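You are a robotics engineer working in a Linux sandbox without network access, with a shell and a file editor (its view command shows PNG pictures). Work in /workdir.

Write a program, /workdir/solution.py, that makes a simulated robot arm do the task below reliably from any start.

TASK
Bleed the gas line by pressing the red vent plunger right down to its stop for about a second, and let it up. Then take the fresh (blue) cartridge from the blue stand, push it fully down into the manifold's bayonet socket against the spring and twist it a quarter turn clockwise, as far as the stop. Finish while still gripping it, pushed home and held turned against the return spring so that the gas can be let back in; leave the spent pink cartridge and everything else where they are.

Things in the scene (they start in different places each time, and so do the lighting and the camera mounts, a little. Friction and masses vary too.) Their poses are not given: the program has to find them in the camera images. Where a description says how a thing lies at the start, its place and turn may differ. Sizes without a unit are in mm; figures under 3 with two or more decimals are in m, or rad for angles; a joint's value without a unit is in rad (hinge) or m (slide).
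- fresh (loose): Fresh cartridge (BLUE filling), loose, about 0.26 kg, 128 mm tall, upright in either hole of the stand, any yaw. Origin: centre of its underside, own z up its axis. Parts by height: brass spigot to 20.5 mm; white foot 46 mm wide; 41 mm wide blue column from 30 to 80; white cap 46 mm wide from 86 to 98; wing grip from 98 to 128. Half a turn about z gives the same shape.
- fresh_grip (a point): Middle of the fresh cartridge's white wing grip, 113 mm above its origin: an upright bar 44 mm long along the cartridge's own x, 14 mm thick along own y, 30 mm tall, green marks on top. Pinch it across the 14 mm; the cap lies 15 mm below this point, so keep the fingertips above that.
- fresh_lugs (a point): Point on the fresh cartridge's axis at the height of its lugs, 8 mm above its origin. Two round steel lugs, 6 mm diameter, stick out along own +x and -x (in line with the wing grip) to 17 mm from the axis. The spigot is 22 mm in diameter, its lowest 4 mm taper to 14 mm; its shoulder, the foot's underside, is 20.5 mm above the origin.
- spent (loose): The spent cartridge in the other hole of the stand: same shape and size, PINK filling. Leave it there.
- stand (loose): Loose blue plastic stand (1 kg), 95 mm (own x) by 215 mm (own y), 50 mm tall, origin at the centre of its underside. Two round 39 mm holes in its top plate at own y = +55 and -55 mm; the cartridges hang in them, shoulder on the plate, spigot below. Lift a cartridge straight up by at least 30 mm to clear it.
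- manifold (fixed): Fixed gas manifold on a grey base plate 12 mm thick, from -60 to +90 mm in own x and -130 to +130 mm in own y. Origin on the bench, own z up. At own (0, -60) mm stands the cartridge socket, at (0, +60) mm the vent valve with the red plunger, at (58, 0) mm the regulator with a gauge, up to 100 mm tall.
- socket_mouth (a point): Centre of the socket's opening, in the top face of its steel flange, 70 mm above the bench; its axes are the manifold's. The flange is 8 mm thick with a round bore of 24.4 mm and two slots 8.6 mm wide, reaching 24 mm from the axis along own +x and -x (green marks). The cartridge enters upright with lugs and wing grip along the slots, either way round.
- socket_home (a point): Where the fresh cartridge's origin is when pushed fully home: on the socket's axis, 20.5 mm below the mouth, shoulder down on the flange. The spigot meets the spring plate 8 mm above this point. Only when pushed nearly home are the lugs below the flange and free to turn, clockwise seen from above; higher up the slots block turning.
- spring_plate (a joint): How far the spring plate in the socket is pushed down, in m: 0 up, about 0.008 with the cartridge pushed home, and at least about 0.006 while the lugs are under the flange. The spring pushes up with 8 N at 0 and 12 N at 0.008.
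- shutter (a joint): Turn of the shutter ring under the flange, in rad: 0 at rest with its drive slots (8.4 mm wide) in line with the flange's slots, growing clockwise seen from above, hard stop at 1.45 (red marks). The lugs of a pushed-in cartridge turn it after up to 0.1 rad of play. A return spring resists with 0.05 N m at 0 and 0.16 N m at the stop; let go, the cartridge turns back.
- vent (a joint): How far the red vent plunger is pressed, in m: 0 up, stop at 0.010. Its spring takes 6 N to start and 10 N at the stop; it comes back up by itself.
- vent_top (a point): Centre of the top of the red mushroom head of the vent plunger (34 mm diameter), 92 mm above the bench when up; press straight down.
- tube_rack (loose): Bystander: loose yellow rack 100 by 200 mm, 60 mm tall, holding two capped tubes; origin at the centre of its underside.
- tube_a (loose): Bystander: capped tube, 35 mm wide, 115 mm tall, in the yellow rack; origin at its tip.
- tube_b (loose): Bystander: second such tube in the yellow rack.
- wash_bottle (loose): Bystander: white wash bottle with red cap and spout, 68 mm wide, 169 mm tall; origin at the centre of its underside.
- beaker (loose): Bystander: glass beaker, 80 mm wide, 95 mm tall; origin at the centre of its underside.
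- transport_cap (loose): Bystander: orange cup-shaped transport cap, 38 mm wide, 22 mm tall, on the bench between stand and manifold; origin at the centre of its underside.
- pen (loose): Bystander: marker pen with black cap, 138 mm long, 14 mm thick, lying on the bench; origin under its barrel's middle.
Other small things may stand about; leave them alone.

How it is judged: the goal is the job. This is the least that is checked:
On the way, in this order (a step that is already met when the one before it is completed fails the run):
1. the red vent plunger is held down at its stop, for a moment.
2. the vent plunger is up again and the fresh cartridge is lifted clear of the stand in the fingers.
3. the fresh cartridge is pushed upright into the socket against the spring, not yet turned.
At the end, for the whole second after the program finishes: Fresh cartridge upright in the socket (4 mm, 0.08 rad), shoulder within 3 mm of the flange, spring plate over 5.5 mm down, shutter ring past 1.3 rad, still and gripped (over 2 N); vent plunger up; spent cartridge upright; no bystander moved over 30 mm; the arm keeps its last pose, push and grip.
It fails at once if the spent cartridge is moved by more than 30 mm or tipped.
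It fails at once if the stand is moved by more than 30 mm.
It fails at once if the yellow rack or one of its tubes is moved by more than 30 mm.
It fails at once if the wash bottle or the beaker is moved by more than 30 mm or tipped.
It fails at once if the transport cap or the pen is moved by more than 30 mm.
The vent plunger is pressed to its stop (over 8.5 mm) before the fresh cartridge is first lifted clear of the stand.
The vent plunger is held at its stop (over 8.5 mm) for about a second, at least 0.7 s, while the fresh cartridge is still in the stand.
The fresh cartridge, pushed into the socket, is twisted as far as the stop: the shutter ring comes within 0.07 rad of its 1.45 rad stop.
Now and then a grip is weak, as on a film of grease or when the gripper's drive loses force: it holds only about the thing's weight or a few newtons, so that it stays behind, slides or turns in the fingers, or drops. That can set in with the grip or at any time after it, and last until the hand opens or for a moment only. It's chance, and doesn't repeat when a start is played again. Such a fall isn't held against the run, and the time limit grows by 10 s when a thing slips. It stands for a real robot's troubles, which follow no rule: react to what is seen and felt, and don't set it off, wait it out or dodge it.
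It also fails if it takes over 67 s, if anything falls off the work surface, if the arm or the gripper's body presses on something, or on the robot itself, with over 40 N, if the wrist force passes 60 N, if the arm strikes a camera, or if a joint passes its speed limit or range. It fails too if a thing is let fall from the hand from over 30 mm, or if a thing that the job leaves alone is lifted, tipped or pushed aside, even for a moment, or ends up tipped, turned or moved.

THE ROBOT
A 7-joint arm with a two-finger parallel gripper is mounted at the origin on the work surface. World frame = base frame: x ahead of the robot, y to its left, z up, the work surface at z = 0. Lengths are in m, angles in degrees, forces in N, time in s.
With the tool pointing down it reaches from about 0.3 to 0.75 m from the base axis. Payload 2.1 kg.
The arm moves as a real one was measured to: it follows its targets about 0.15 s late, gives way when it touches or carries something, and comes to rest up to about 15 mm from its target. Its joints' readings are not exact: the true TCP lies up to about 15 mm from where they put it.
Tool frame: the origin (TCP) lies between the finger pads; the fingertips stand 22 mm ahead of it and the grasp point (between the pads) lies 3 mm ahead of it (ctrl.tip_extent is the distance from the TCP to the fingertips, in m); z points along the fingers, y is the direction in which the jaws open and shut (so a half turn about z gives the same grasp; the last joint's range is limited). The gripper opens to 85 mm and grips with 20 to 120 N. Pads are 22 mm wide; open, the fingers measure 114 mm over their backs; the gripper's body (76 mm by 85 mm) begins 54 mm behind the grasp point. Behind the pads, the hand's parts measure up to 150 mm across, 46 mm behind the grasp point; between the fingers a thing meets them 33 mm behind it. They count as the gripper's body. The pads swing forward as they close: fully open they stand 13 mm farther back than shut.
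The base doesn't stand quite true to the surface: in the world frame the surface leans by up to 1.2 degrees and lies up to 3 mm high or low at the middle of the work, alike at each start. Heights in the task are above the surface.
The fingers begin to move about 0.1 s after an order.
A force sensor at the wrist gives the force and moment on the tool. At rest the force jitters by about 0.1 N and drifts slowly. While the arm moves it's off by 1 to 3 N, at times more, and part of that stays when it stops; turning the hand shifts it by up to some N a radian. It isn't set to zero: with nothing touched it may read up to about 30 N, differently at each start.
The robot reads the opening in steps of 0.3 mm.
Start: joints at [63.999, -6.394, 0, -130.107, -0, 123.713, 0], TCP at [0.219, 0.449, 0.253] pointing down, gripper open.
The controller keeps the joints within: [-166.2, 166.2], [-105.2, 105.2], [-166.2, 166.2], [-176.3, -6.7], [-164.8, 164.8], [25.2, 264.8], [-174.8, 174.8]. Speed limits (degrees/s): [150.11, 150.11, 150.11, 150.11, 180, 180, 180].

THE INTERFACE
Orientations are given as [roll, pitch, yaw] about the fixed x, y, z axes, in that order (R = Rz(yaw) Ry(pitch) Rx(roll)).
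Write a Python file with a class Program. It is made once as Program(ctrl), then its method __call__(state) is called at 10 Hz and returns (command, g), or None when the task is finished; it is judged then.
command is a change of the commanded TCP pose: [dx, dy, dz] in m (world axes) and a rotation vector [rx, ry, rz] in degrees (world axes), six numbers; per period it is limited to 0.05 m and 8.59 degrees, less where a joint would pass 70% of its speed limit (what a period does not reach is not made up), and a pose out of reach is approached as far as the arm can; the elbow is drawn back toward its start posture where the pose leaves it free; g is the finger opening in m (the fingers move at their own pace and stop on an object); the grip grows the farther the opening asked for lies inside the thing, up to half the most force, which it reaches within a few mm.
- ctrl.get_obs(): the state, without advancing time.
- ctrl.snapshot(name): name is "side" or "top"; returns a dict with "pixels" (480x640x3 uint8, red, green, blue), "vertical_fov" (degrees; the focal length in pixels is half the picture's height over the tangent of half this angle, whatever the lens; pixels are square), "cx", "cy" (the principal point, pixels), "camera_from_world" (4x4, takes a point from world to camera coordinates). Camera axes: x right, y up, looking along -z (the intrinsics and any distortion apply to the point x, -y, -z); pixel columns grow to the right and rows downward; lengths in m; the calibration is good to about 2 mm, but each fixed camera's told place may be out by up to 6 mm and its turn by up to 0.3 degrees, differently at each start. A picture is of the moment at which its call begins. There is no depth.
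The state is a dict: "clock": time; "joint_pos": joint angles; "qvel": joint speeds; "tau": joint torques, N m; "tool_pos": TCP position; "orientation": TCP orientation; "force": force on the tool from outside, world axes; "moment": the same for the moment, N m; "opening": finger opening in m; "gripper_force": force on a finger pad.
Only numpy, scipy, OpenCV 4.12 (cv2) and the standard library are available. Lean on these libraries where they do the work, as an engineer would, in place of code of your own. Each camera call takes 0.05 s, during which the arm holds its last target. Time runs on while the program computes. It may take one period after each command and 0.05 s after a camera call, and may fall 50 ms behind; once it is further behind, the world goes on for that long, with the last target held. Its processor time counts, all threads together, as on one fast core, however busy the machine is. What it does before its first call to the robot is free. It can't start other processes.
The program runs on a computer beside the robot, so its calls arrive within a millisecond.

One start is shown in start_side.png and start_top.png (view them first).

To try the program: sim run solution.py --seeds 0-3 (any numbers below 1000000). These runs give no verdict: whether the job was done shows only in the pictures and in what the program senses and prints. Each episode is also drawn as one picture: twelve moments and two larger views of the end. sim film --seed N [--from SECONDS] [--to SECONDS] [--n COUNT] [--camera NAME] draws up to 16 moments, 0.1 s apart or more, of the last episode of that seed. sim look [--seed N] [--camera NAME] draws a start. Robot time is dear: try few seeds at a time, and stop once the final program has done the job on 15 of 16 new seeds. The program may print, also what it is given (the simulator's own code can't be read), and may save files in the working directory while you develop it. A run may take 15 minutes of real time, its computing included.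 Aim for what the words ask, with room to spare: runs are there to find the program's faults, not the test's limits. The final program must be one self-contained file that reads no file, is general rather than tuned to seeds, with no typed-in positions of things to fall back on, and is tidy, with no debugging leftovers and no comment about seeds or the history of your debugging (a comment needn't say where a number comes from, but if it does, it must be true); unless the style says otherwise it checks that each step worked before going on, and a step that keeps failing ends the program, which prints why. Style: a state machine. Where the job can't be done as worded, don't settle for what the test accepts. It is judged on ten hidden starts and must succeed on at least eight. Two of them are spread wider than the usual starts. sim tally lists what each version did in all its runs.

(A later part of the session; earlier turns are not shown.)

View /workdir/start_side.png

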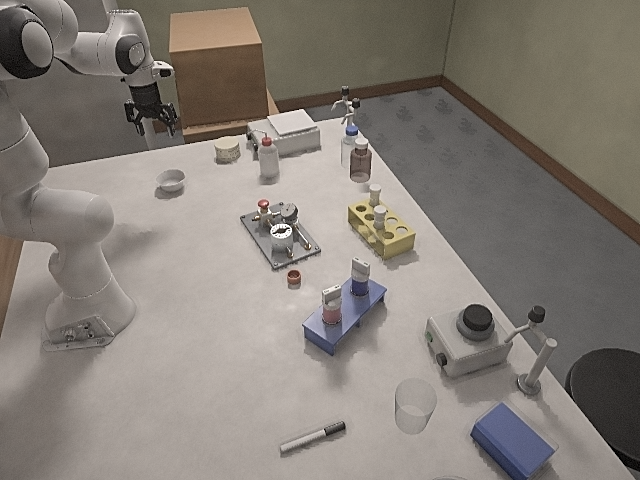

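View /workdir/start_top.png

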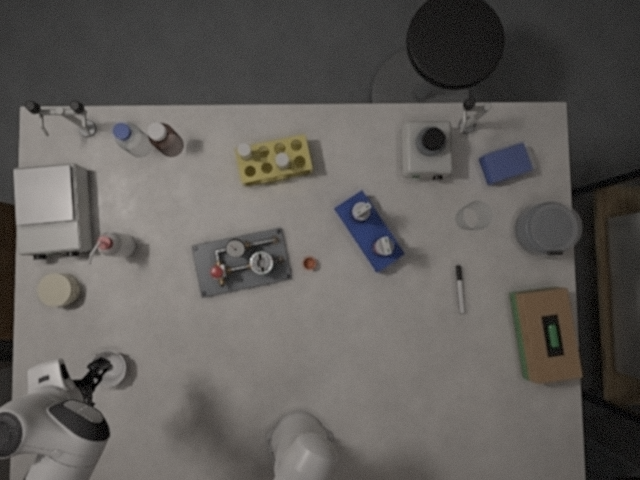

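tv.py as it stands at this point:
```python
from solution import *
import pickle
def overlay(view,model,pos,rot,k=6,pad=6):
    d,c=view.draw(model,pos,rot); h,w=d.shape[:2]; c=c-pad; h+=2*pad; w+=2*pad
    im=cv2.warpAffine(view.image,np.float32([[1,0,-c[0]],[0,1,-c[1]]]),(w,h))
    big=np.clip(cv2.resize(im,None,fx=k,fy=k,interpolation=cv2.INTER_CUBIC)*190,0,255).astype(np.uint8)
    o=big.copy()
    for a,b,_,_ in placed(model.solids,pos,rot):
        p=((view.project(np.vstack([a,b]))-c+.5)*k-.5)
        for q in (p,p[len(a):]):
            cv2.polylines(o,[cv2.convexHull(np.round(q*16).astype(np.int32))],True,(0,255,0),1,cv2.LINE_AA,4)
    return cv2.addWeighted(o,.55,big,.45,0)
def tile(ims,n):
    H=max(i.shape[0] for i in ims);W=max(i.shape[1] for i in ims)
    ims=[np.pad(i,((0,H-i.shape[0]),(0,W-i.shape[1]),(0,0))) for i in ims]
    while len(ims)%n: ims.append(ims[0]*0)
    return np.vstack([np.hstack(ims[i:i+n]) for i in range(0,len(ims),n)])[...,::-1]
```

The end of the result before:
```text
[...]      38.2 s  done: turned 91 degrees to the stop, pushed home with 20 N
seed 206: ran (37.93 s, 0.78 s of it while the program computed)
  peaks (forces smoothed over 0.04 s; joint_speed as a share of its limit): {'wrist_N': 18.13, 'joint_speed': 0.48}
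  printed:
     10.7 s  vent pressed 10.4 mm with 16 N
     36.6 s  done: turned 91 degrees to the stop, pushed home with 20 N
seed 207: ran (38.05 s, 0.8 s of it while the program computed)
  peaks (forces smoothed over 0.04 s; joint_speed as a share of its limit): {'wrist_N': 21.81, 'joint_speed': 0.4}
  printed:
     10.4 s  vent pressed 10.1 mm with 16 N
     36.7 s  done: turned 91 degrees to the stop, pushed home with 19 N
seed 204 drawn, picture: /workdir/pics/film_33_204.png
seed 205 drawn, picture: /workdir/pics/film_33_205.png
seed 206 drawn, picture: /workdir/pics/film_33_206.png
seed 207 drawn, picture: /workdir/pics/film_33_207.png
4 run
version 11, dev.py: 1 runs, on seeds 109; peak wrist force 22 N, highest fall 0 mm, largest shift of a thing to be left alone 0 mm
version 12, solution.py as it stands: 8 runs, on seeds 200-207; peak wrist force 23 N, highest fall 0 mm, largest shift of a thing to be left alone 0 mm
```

```bash
cd /workdir && sim film --seed 204 --from 19 --to 40 --n 12 --camera side
```

View /workdir/pics/film_33_204.png

```text
picture: /workdir/pics/part_0_204.png
```

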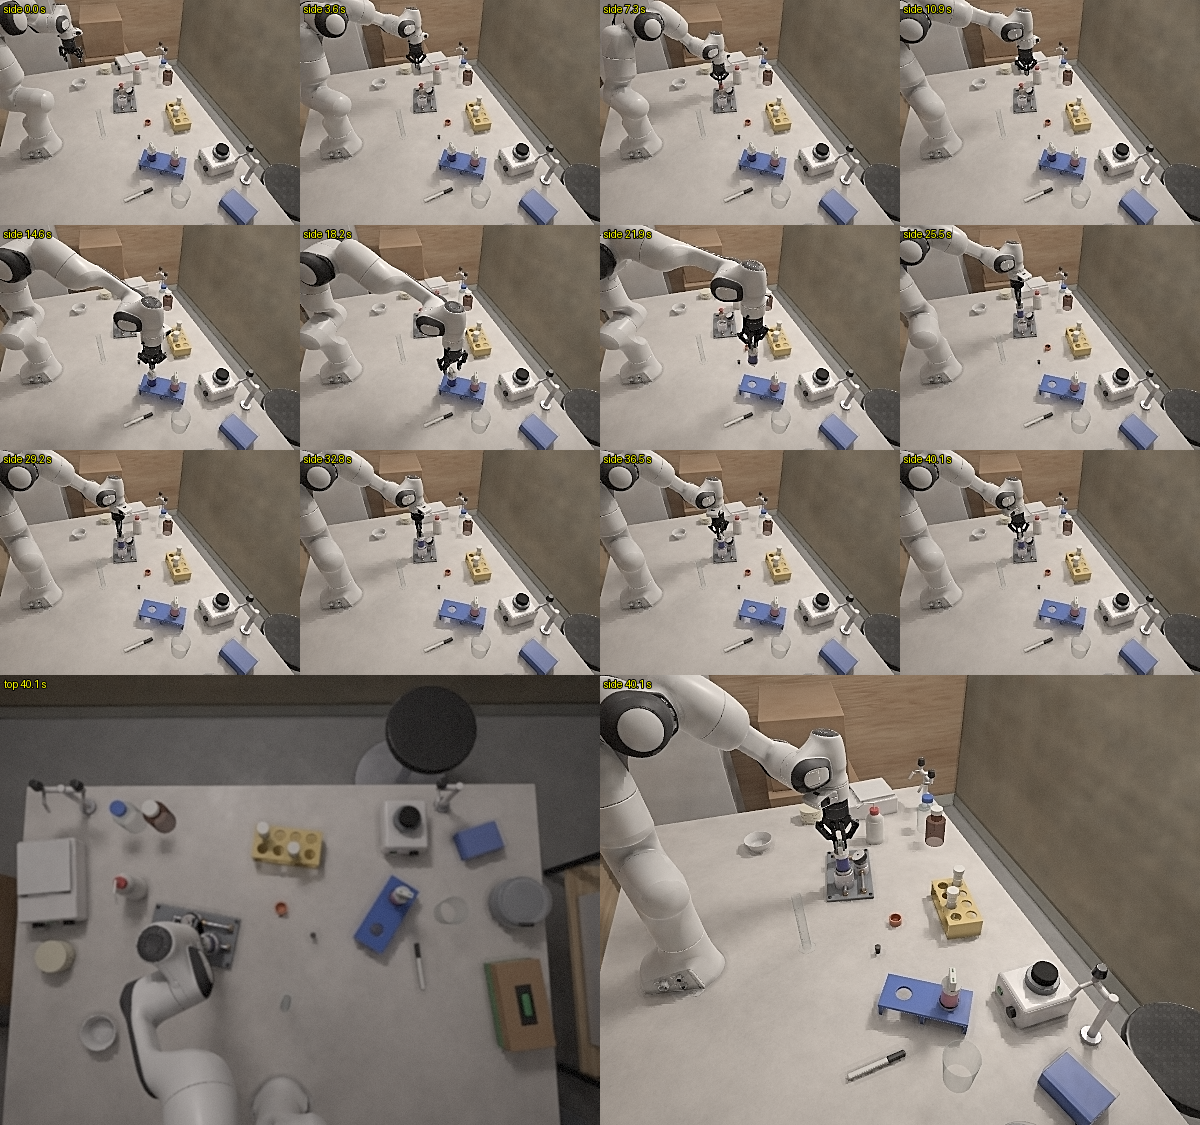

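```bash
cd /workdir && sim look --seed 204 --camera side; sim look --seed 204 --camera top; ls -t pics | head -3
```

```text
picture: /workdir/pics/look_347.png
picture: /workdir/pics/look_348.png
look_348.png
look_347.png
part_0_204.png
```

```bash
cd /workdir && python3 - <<'E'
import cv2,numpy as np
a=cv2.imread('pics/look_347.png');b=cv2.imread('pics/look_348.png');print(a.shape)
cv2.imwrite('pics/c.png',np.hstack([cv2.resize(a[200:320,170:290],None,fx=5,fy=5,interpolation=cv2.INTER_CUBIC),cv2.resize(b[270:390,230:350],None,fx=5,fy=5,interpolation=cv2.INTER_CUBIC)]))
E
```

View /workdir/pics/c.png

```text
(480, 640, 3)
```

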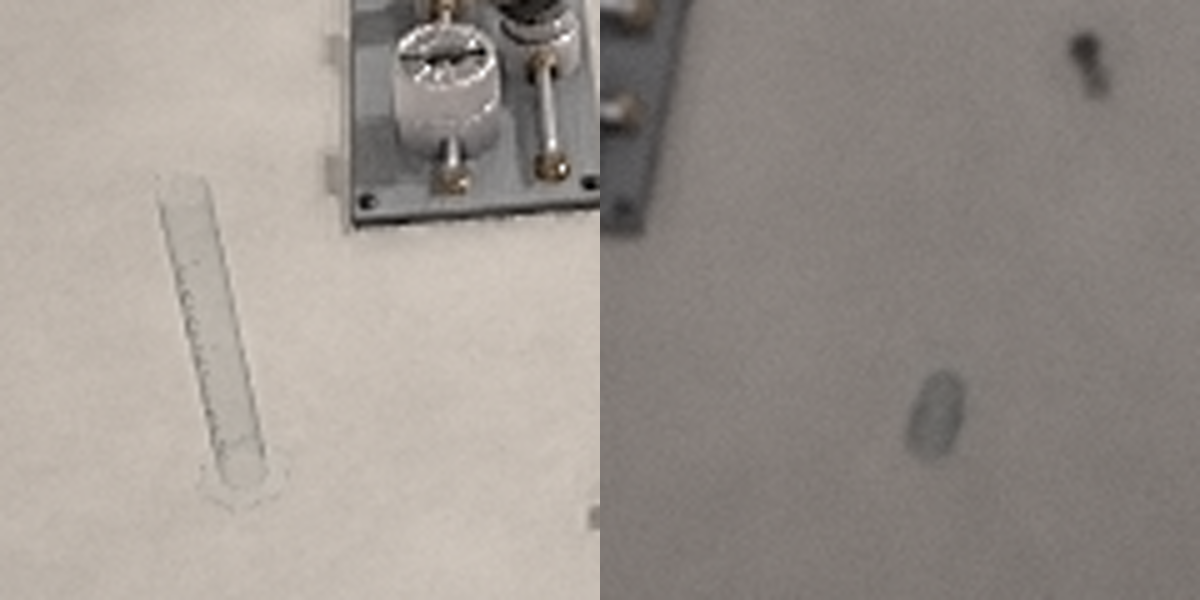

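```bash
cd /workdir && python3 - <<'E'
from tv import *
d=pickle.load(open('data/start_01.pkl','rb'))
v=View([d['side'][0]]); t=View([d['top'][0]]); print(v.eye,t.eye)
b=v.sight_point(np.array([218.3,295.1]),np.zeros(3),UP); print(b, t.sight_point(np.array([298,349]),np.zeros(3),UP))
for h in (.14,.16,.18,.2,.22): print(h,v.project(b+h*UP))
ims=[cv2.imread(f'looks/{s}_side.png')[120:380,130:400,::-1] for s in range(48)]
cv2.imwrite('pics/c.png',tile(ims[:24],6)); cv2.imwrite('pics/c2.png',tile(ims[24:],6))
E
```

View /workdir/pics/c.png

View /workdir/pics/c2.png

```text
[ 0.318041   -0.85301516  0.87809528] [ 0.45718415 -0.04833013  1.30231281]
[ 2.90223756e-01 -4.89091270e-02  1.11022302e-16] [ 0.26969791 -0.00956821  0.        ]
0.14 [208.99643702 255.69302512]
0.16 [207.53002089 249.48174632]
0.18 [206.02522737 243.1079129 ]
0.2 [204.48052992 236.56505896]
0.22 [202.89431996 229.84637106]
```

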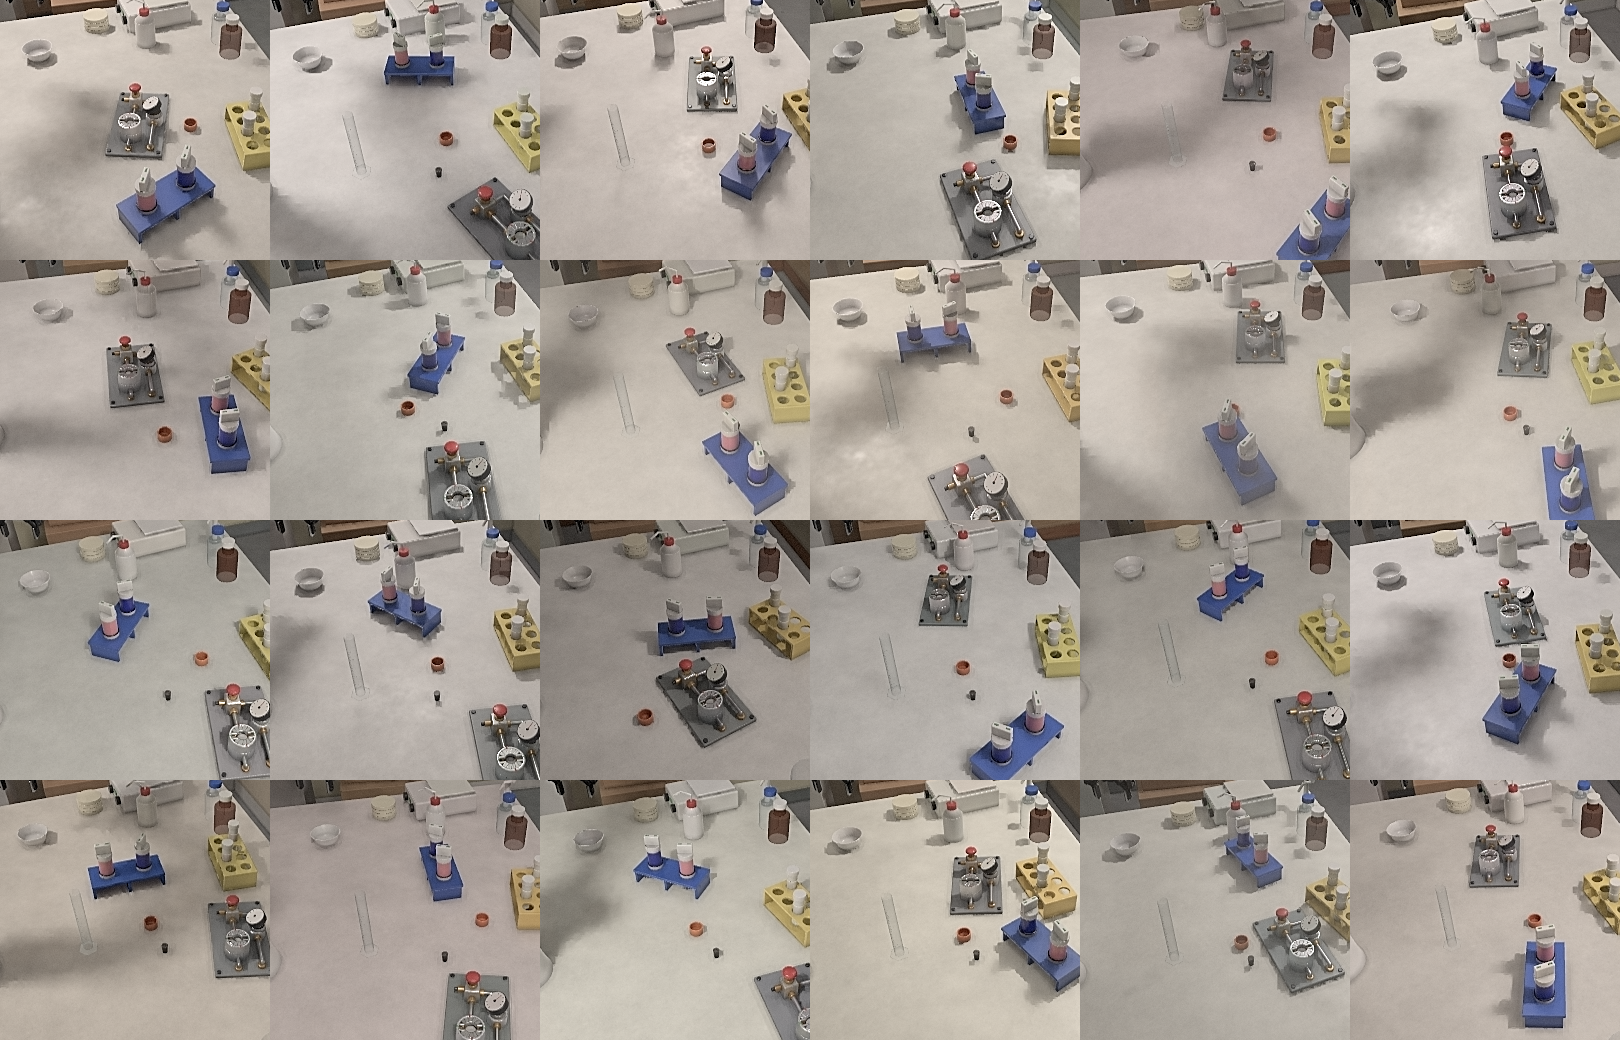

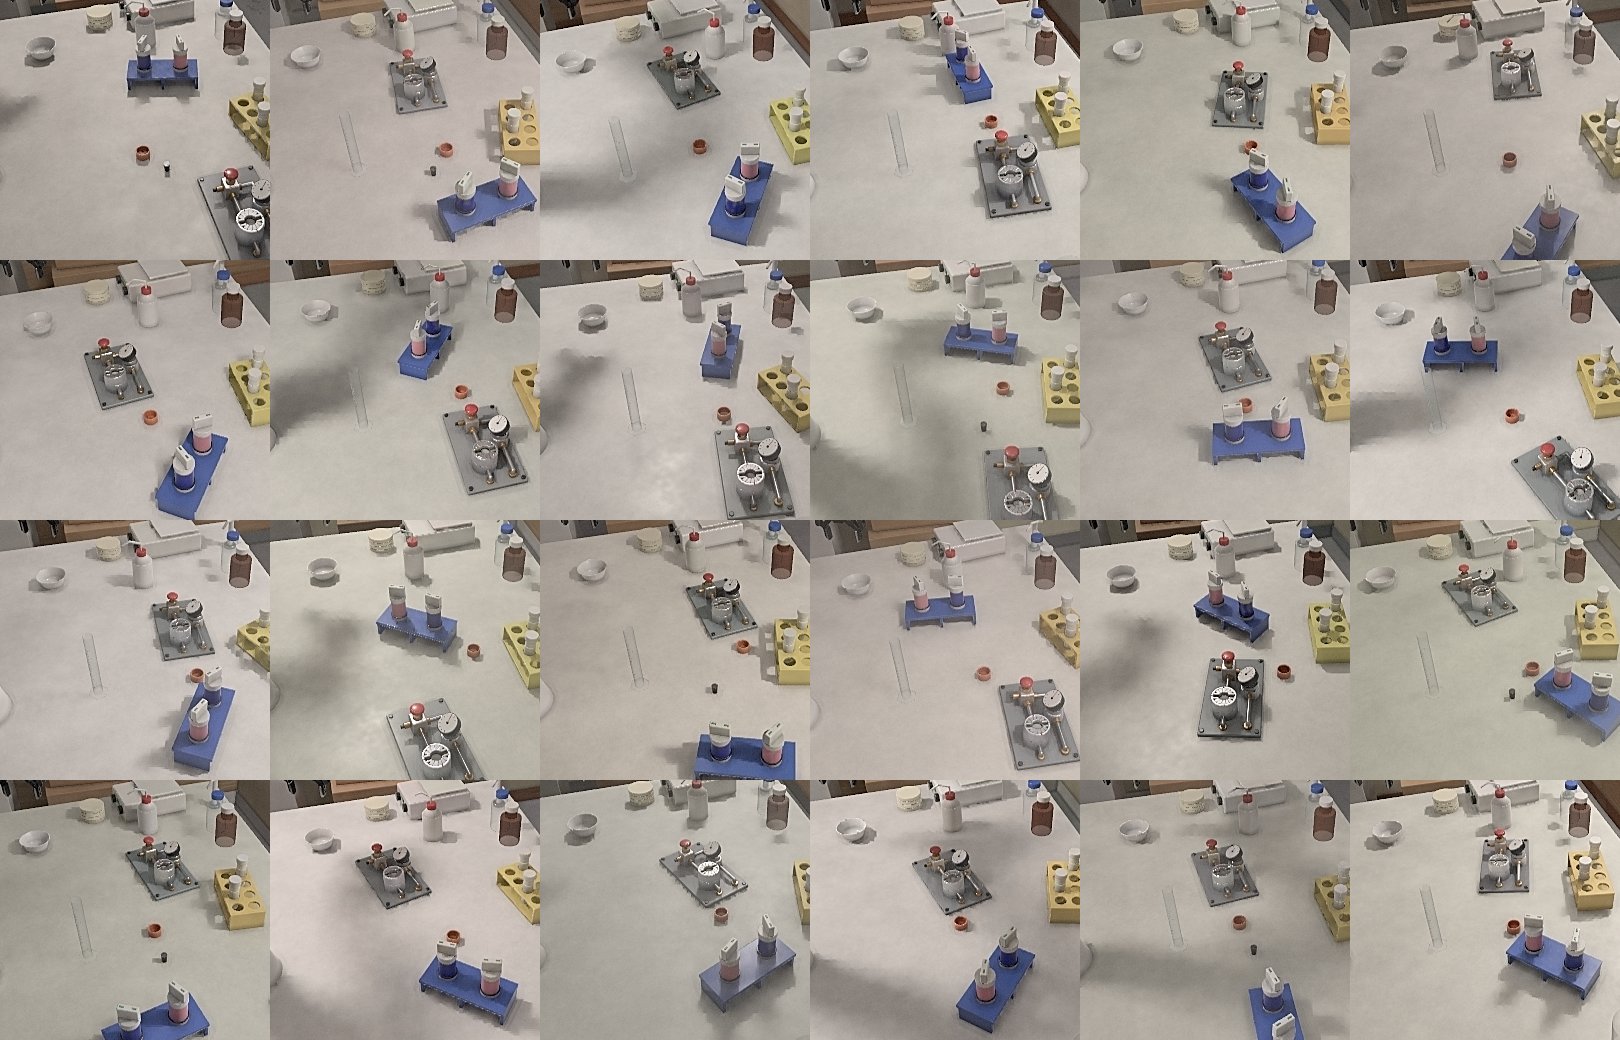

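```bash
cd /workdir && python3 - <<'E'
from tv import *
d=pickle.load(open('data/start_01.pkl','rb'))
def shot(n,s):
    c=dict(d[n][0]); c['pixels']=cv2.imread(f'looks/{s}_{n}.png')[...,::-1]; return [c]
class Wide(View):
    def find(self,m,p,r,reach,n=None): return super().find(m,p,r,45 if reach==14 else reach,n)
O=pickle.load(open('data/orig.pkl','rb')); R=[]
for s in range(148):
    v=View(shot('top',s),2),View(shot('top',s)),Wide(shot('side',s))
    a=locate(MANIFOLD,*v); m=a.point(SOCKET_MOUTH)[:2]; h=O[s][0][:2]
    P=h+np.linspace(0,1,200)[:,None]*(m-h)
    R.append(np.linalg.norm(P-[.28,-.03],axis=1).min())
R=np.array(R); i=np.argsort(R)[:10]; print(i,R[i].round(3))
cv2.imwrite('pics/c.png',tile([cv2.imread(f'looks/{s}_side.png')[120:380,130:400,::-1] for s in i],5))
E
```

View /workdir/pics/c.png

```text
[ 63   9 143  60  30  35 128 123   0  72] [0.124 0.129 0.136 0.139 0.14  0.149 0.151 0.152 0.16  0.163]
```

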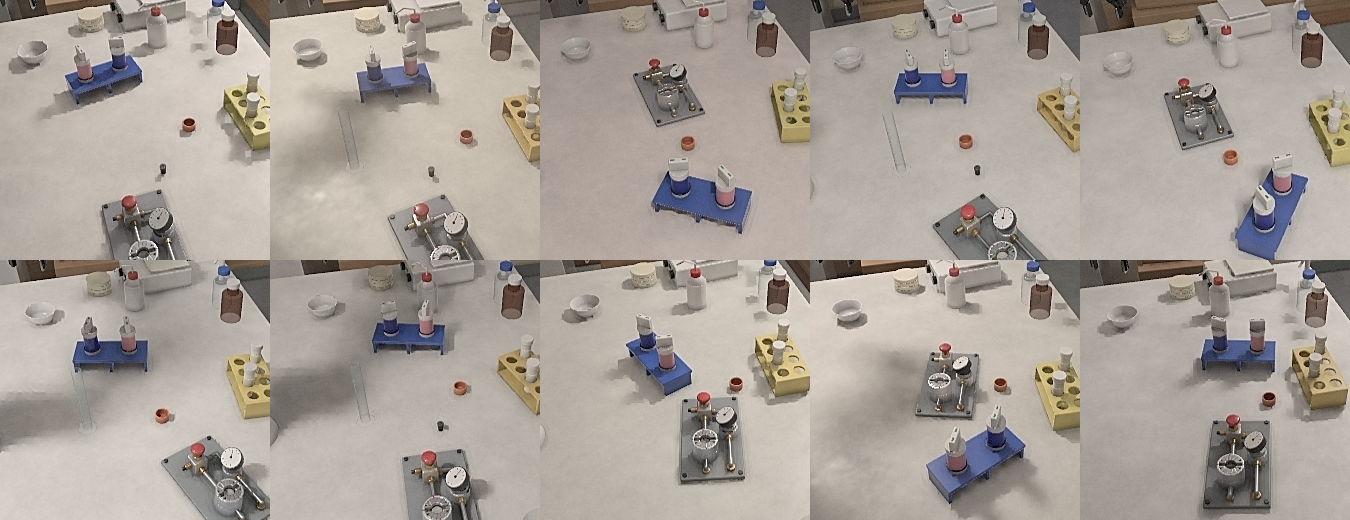

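```bash
cd /workdir && sim run solution.py --seeds 208-211 | grep -vE ' s  [a-z_]+$'; sim tally | tail -1
```

```text
seed 208: ran (45.03 s, 0.82 s of it while the program computed)
  peaks (forces smoothed over 0.04 s; joint_speed as a share of its limit): {'wrist_N': 22.29, 'joint_speed': 0.36}
  printed:
     11.0 s  vent pressed 10.2 mm with 16 N
     22.6 s  the cartridge slipped as it was lifted
     43.7 s  done: turned 91 degrees to the stop, pushed home with 20 N
seed 209: ran (37.58 s, 0.82 s of it while the program computed)
  peaks (forces smoothed over 0.04 s; joint_speed as a share of its limit): {'wrist_N': 20.4, 'joint_speed': 0.35}
  printed:
      9.1 s  vent pressed 10.3 mm with 17 N
     36.2 s  done: turned 92 degrees to the stop, pushed home with 20 N
seed 210: ran (37.43 s, 0.88 s of it while the program computed)
  peaks (forces smoothed over 0.04 s; joint_speed as a share of its limit): {'wrist_N': 21.13, 'joint_speed': 0.32}
  printed:
      9.1 s  vent pressed 10.2 mm with 19 N
     36.1 s  done: turned 91 degrees to the stop, pushed home with 22 N
seed 211: ran (36.0 s, 0.85 s of it while the program computed)
  peaks (forces smoothed over 0.04 s; joint_speed as a share of its limit): {'wrist_N': 20.95, 'joint_speed': 0.35}
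  printed:
      8.2 s  vent pressed 9.9 mm with 17 N
     34.6 s  done: turned 91 degrees to the stop, pushed home with 18 N
seed 208 drawn, picture: /workdir/pics/film_37_208.png
seed 209 drawn, picture: /workdir/pics/film_37_209.png
seed 210 drawn, picture: /workdir/pics/film_37_210.png
seed 211 drawn, picture: /workdir/pics/film_37_211.png
4 run
version 12, solution.py as it stands: 12 runs, on seeds 200-211; peak wrist force 23 N, highest fall 0 mm, largest shift of a thing to be left alone 0 mm
```

```bash
cd /workdir && sim film --seed 208 --from 20.5 --to 28 --n 12 --camera side; sim run solution.py --seeds 212-215 | grep -vE ' s  [a-z_]+$'; sim tally | tail -1
```

View /workdir/pics/film_37_208.png

```text
picture: /workdir/pics/part_1_208.png
seed 212: ran (38.95 s, 0.8 s of it while the program computed)
  peaks (forces smoothed over 0.04 s; joint_speed as a share of its limit): {'wrist_N': 21.45, 'joint_speed': 0.36}
  printed:
      9.2 s  vent pressed 10.2 mm with 18 N
     37.6 s  done: turned 91 degrees to the stop, pushed home with 23 N
seed 213: ran (45.4 s, 0.8 s of it while the program computed)
  peaks (forces smoothed over 0.04 s; joint_speed as a share of its limit): {'wrist_N': 20.27, 'joint_speed': 0.33}
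  printed:
     11.2 s  vent pressed 10.3 mm with 17 N
     23.0 s  the cartridge slipped as it was lifted
     44.0 s  done: turned 92 degrees to the stop, pushed home with 22 N
seed 214: ran (37.04 s, 0.79 s of it while the program computed)
  peaks (forces smoothed over 0.04 s; joint_speed as a share of its limit): {'wrist_N': 22.69, 'joint_speed': 0.33}
  printed:
     10.4 s  vent pressed 10.0 mm with 16 N
     35.7 s  done: turned 91 degrees to the stop, pushed home with 19 N
seed 215: ran (36.86 s, 0.81 s of it while the program computed)
  peaks (forces smoothed over 0.04 s; joint_speed as a share of its limit): {'wrist_N': 20.72, 'joint_speed': 0.47}
  printed:
     10.6 s  vent pressed 10.0 mm with 15 N
     35.5 s  done: turned 92 degrees to the stop, pushed home with 19 N
seed 212 drawn, picture: /workdir/pics/film_41_212.png
seed 213 drawn, picture: /workdir/pics/film_41_213.png
seed 214 drawn, picture: /workdir/pics/film_41_214.png
seed 215 drawn, picture: /workdir/pics/film_41_215.png
4 run
version 12, solution.py as it stands: 16 runs, on seeds 200-215; peak wrist force 23 N, highest fall 0 mm, largest shift of a thing to be left alone 2 mm
```

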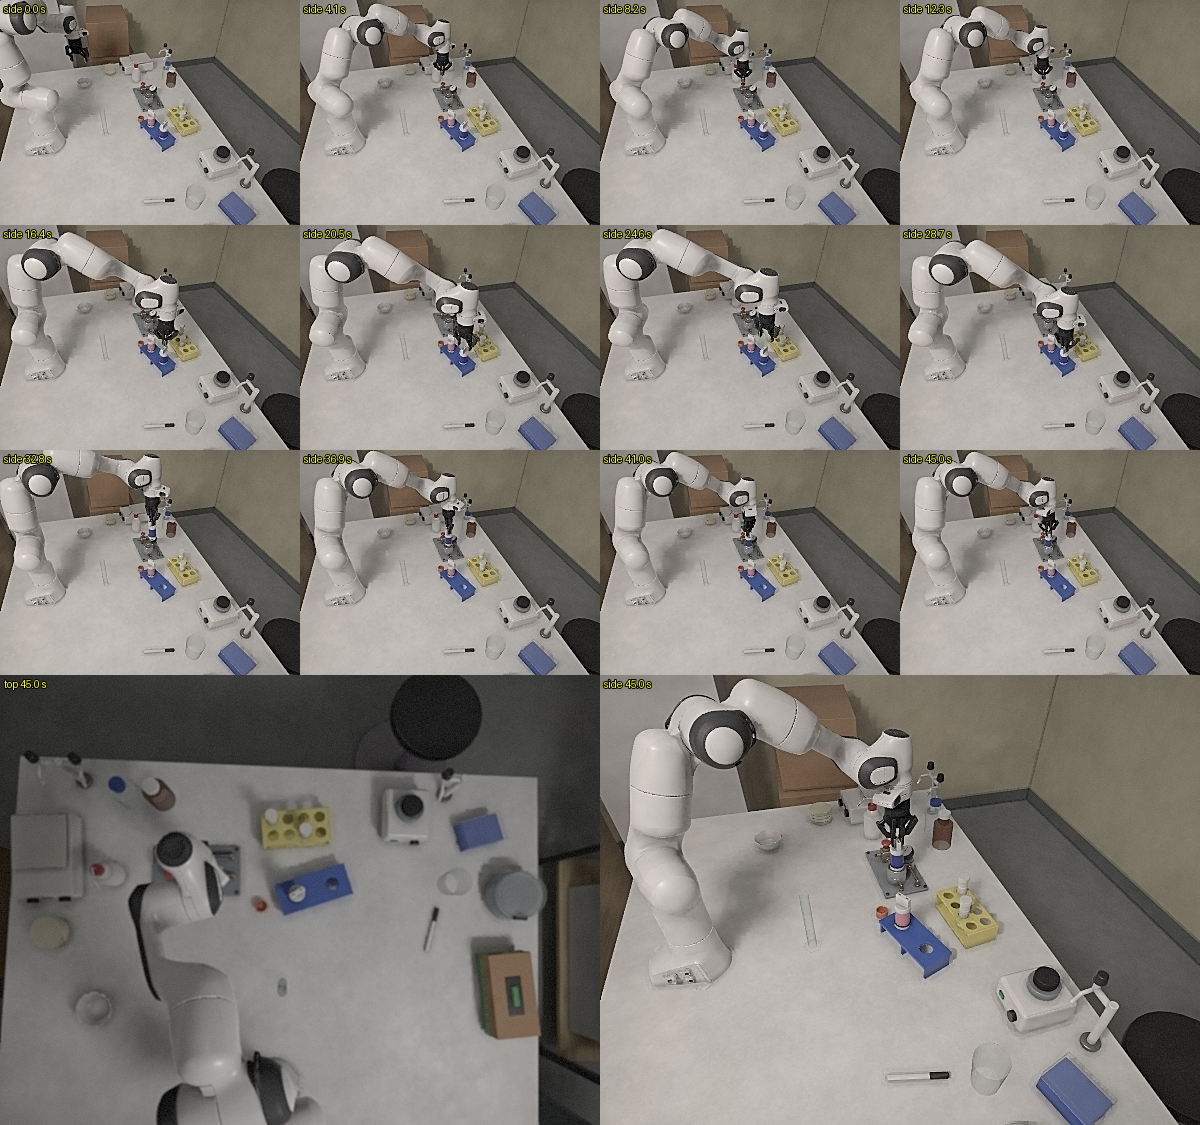

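```bash
cd /workdir && python3 - <<'E'
import cv2,glob,numpy as np
ims=[]
for s in range(200,216):
    f=sorted(glob.glob(f'pics/film_*_{s}.png'))[-1]; a=cv2.imread(f)[760:1080,790:1030]
    a=cv2.resize(a,None,fx=1.25,fy=1.25,interpolation=cv2.INTER_CUBIC); cv2.putText(a,str(s),(4,18),0,.6,(0,0,255),2); ims.append(a)
ims+=[ims[0]*0]*2
cv2.imwrite('pics/ends.png',np.vstack([np.hstack(ims[i:i+6]) for i in (0,6,12)]))
E
sim film --seed 213 --from 21 --to 31 --n 12 --camera side; sim tally --help 2>&1 | head; grep -n 'open(\|import' solution.py; wc -l solution.py
```

View /workdir/pics/ends.png

View /workdir/pics/film_41_213.png

```text
picture: /workdir/pics/part_2_213.png
usage: sim tally [-h] [program]

positional arguments:
  program

options:
  -h, --help  show this help message and exit
10:from collections import Counter
11:from typing import NamedTuple
13:import cv2
14:import numpy as np
15:from scipy.ndimage import map_coordinates
16:from scipy.spatial.transform import Rotation
892 solution.py
```

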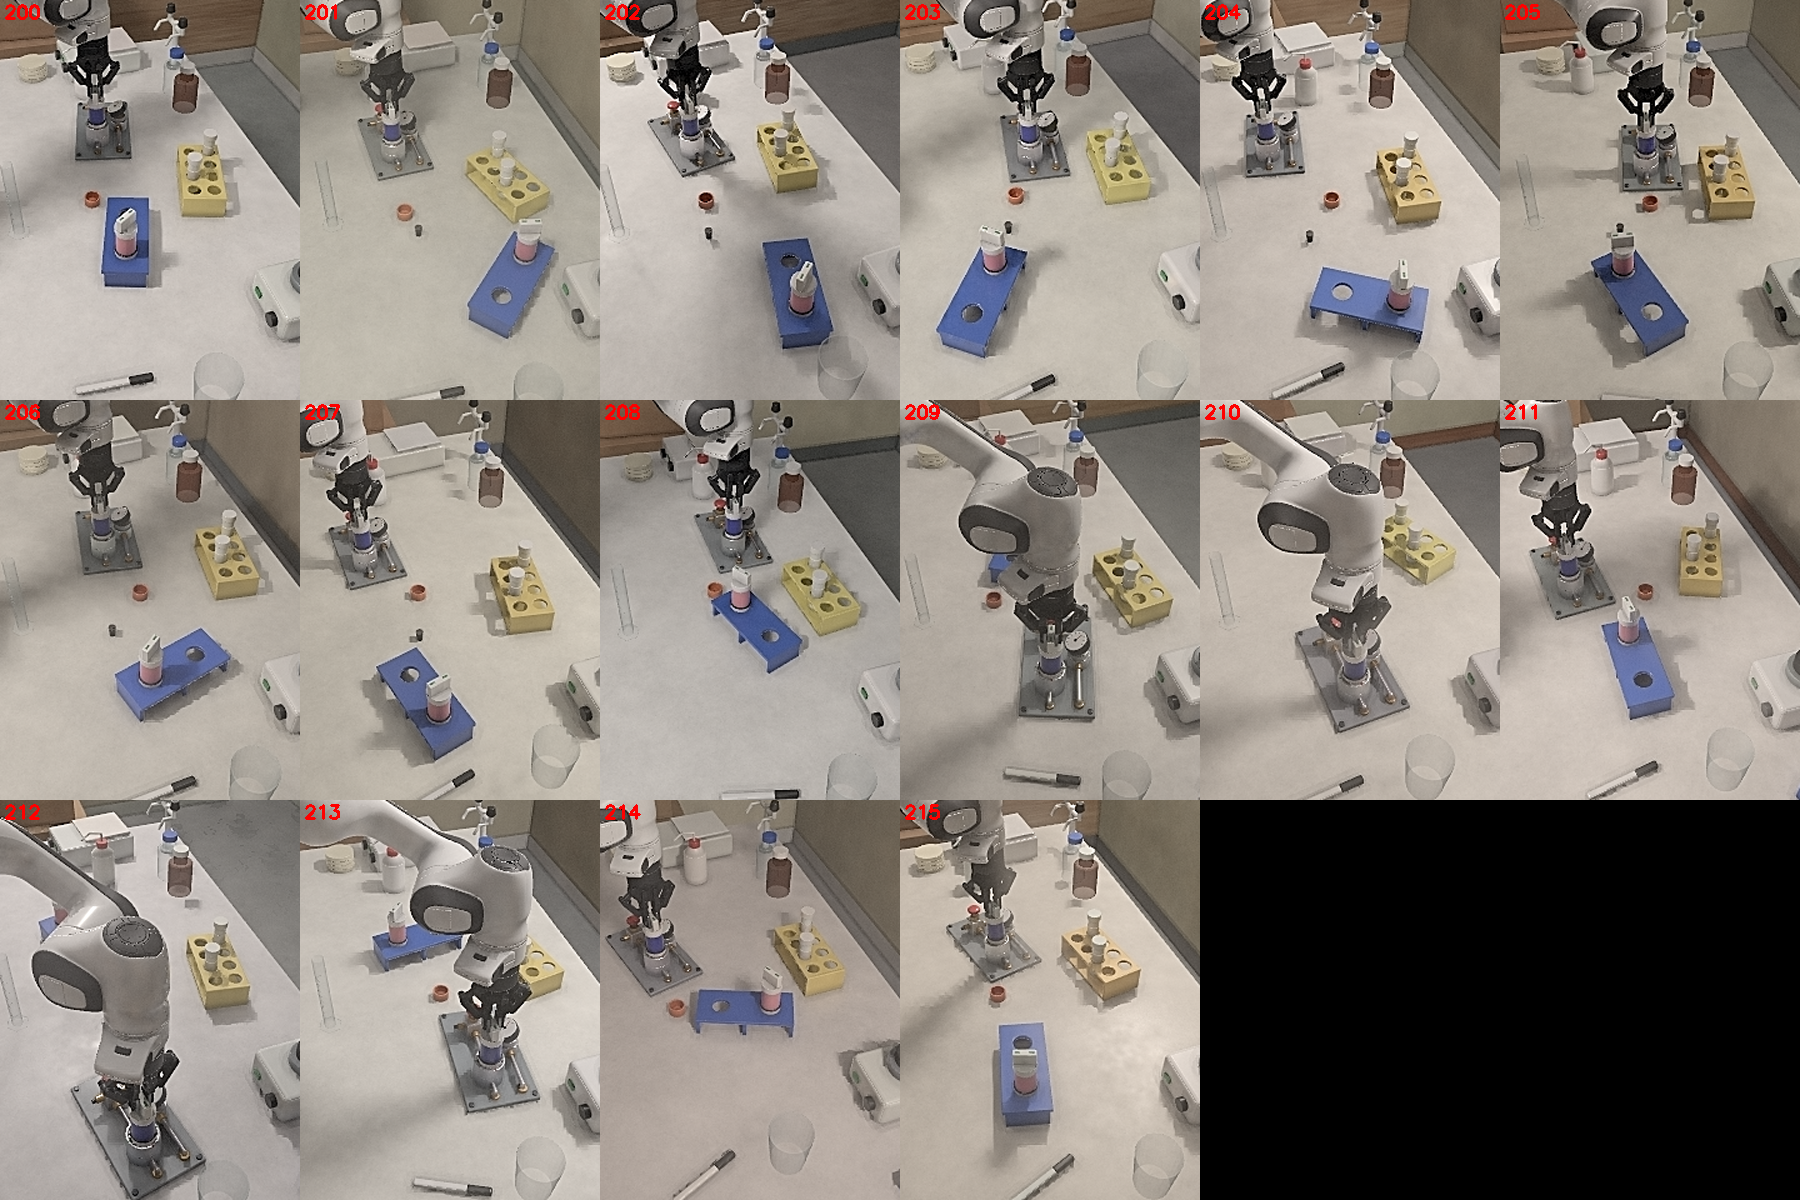

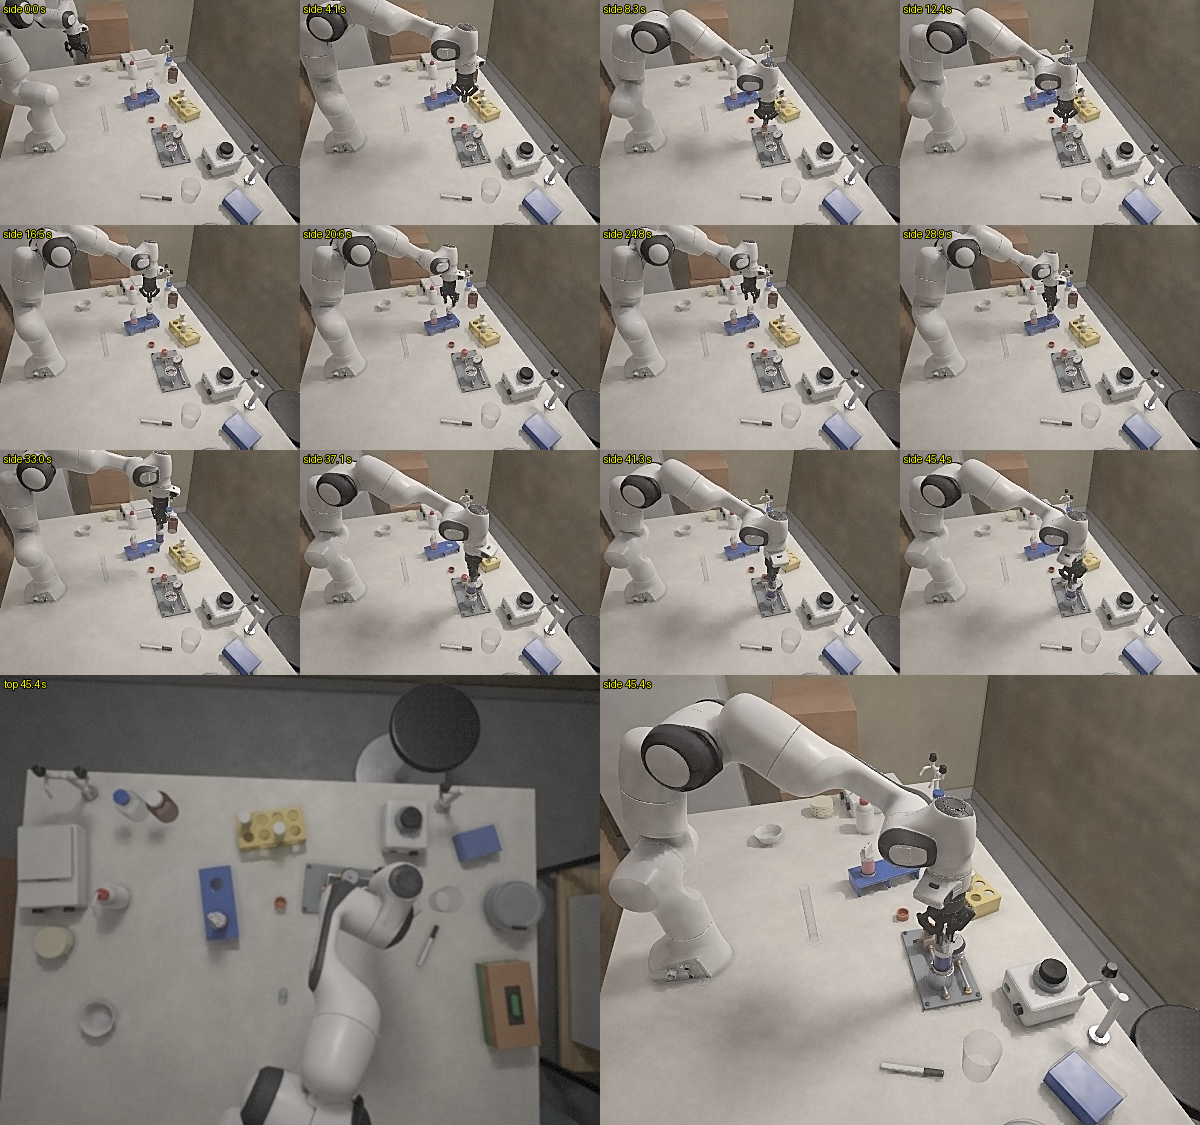

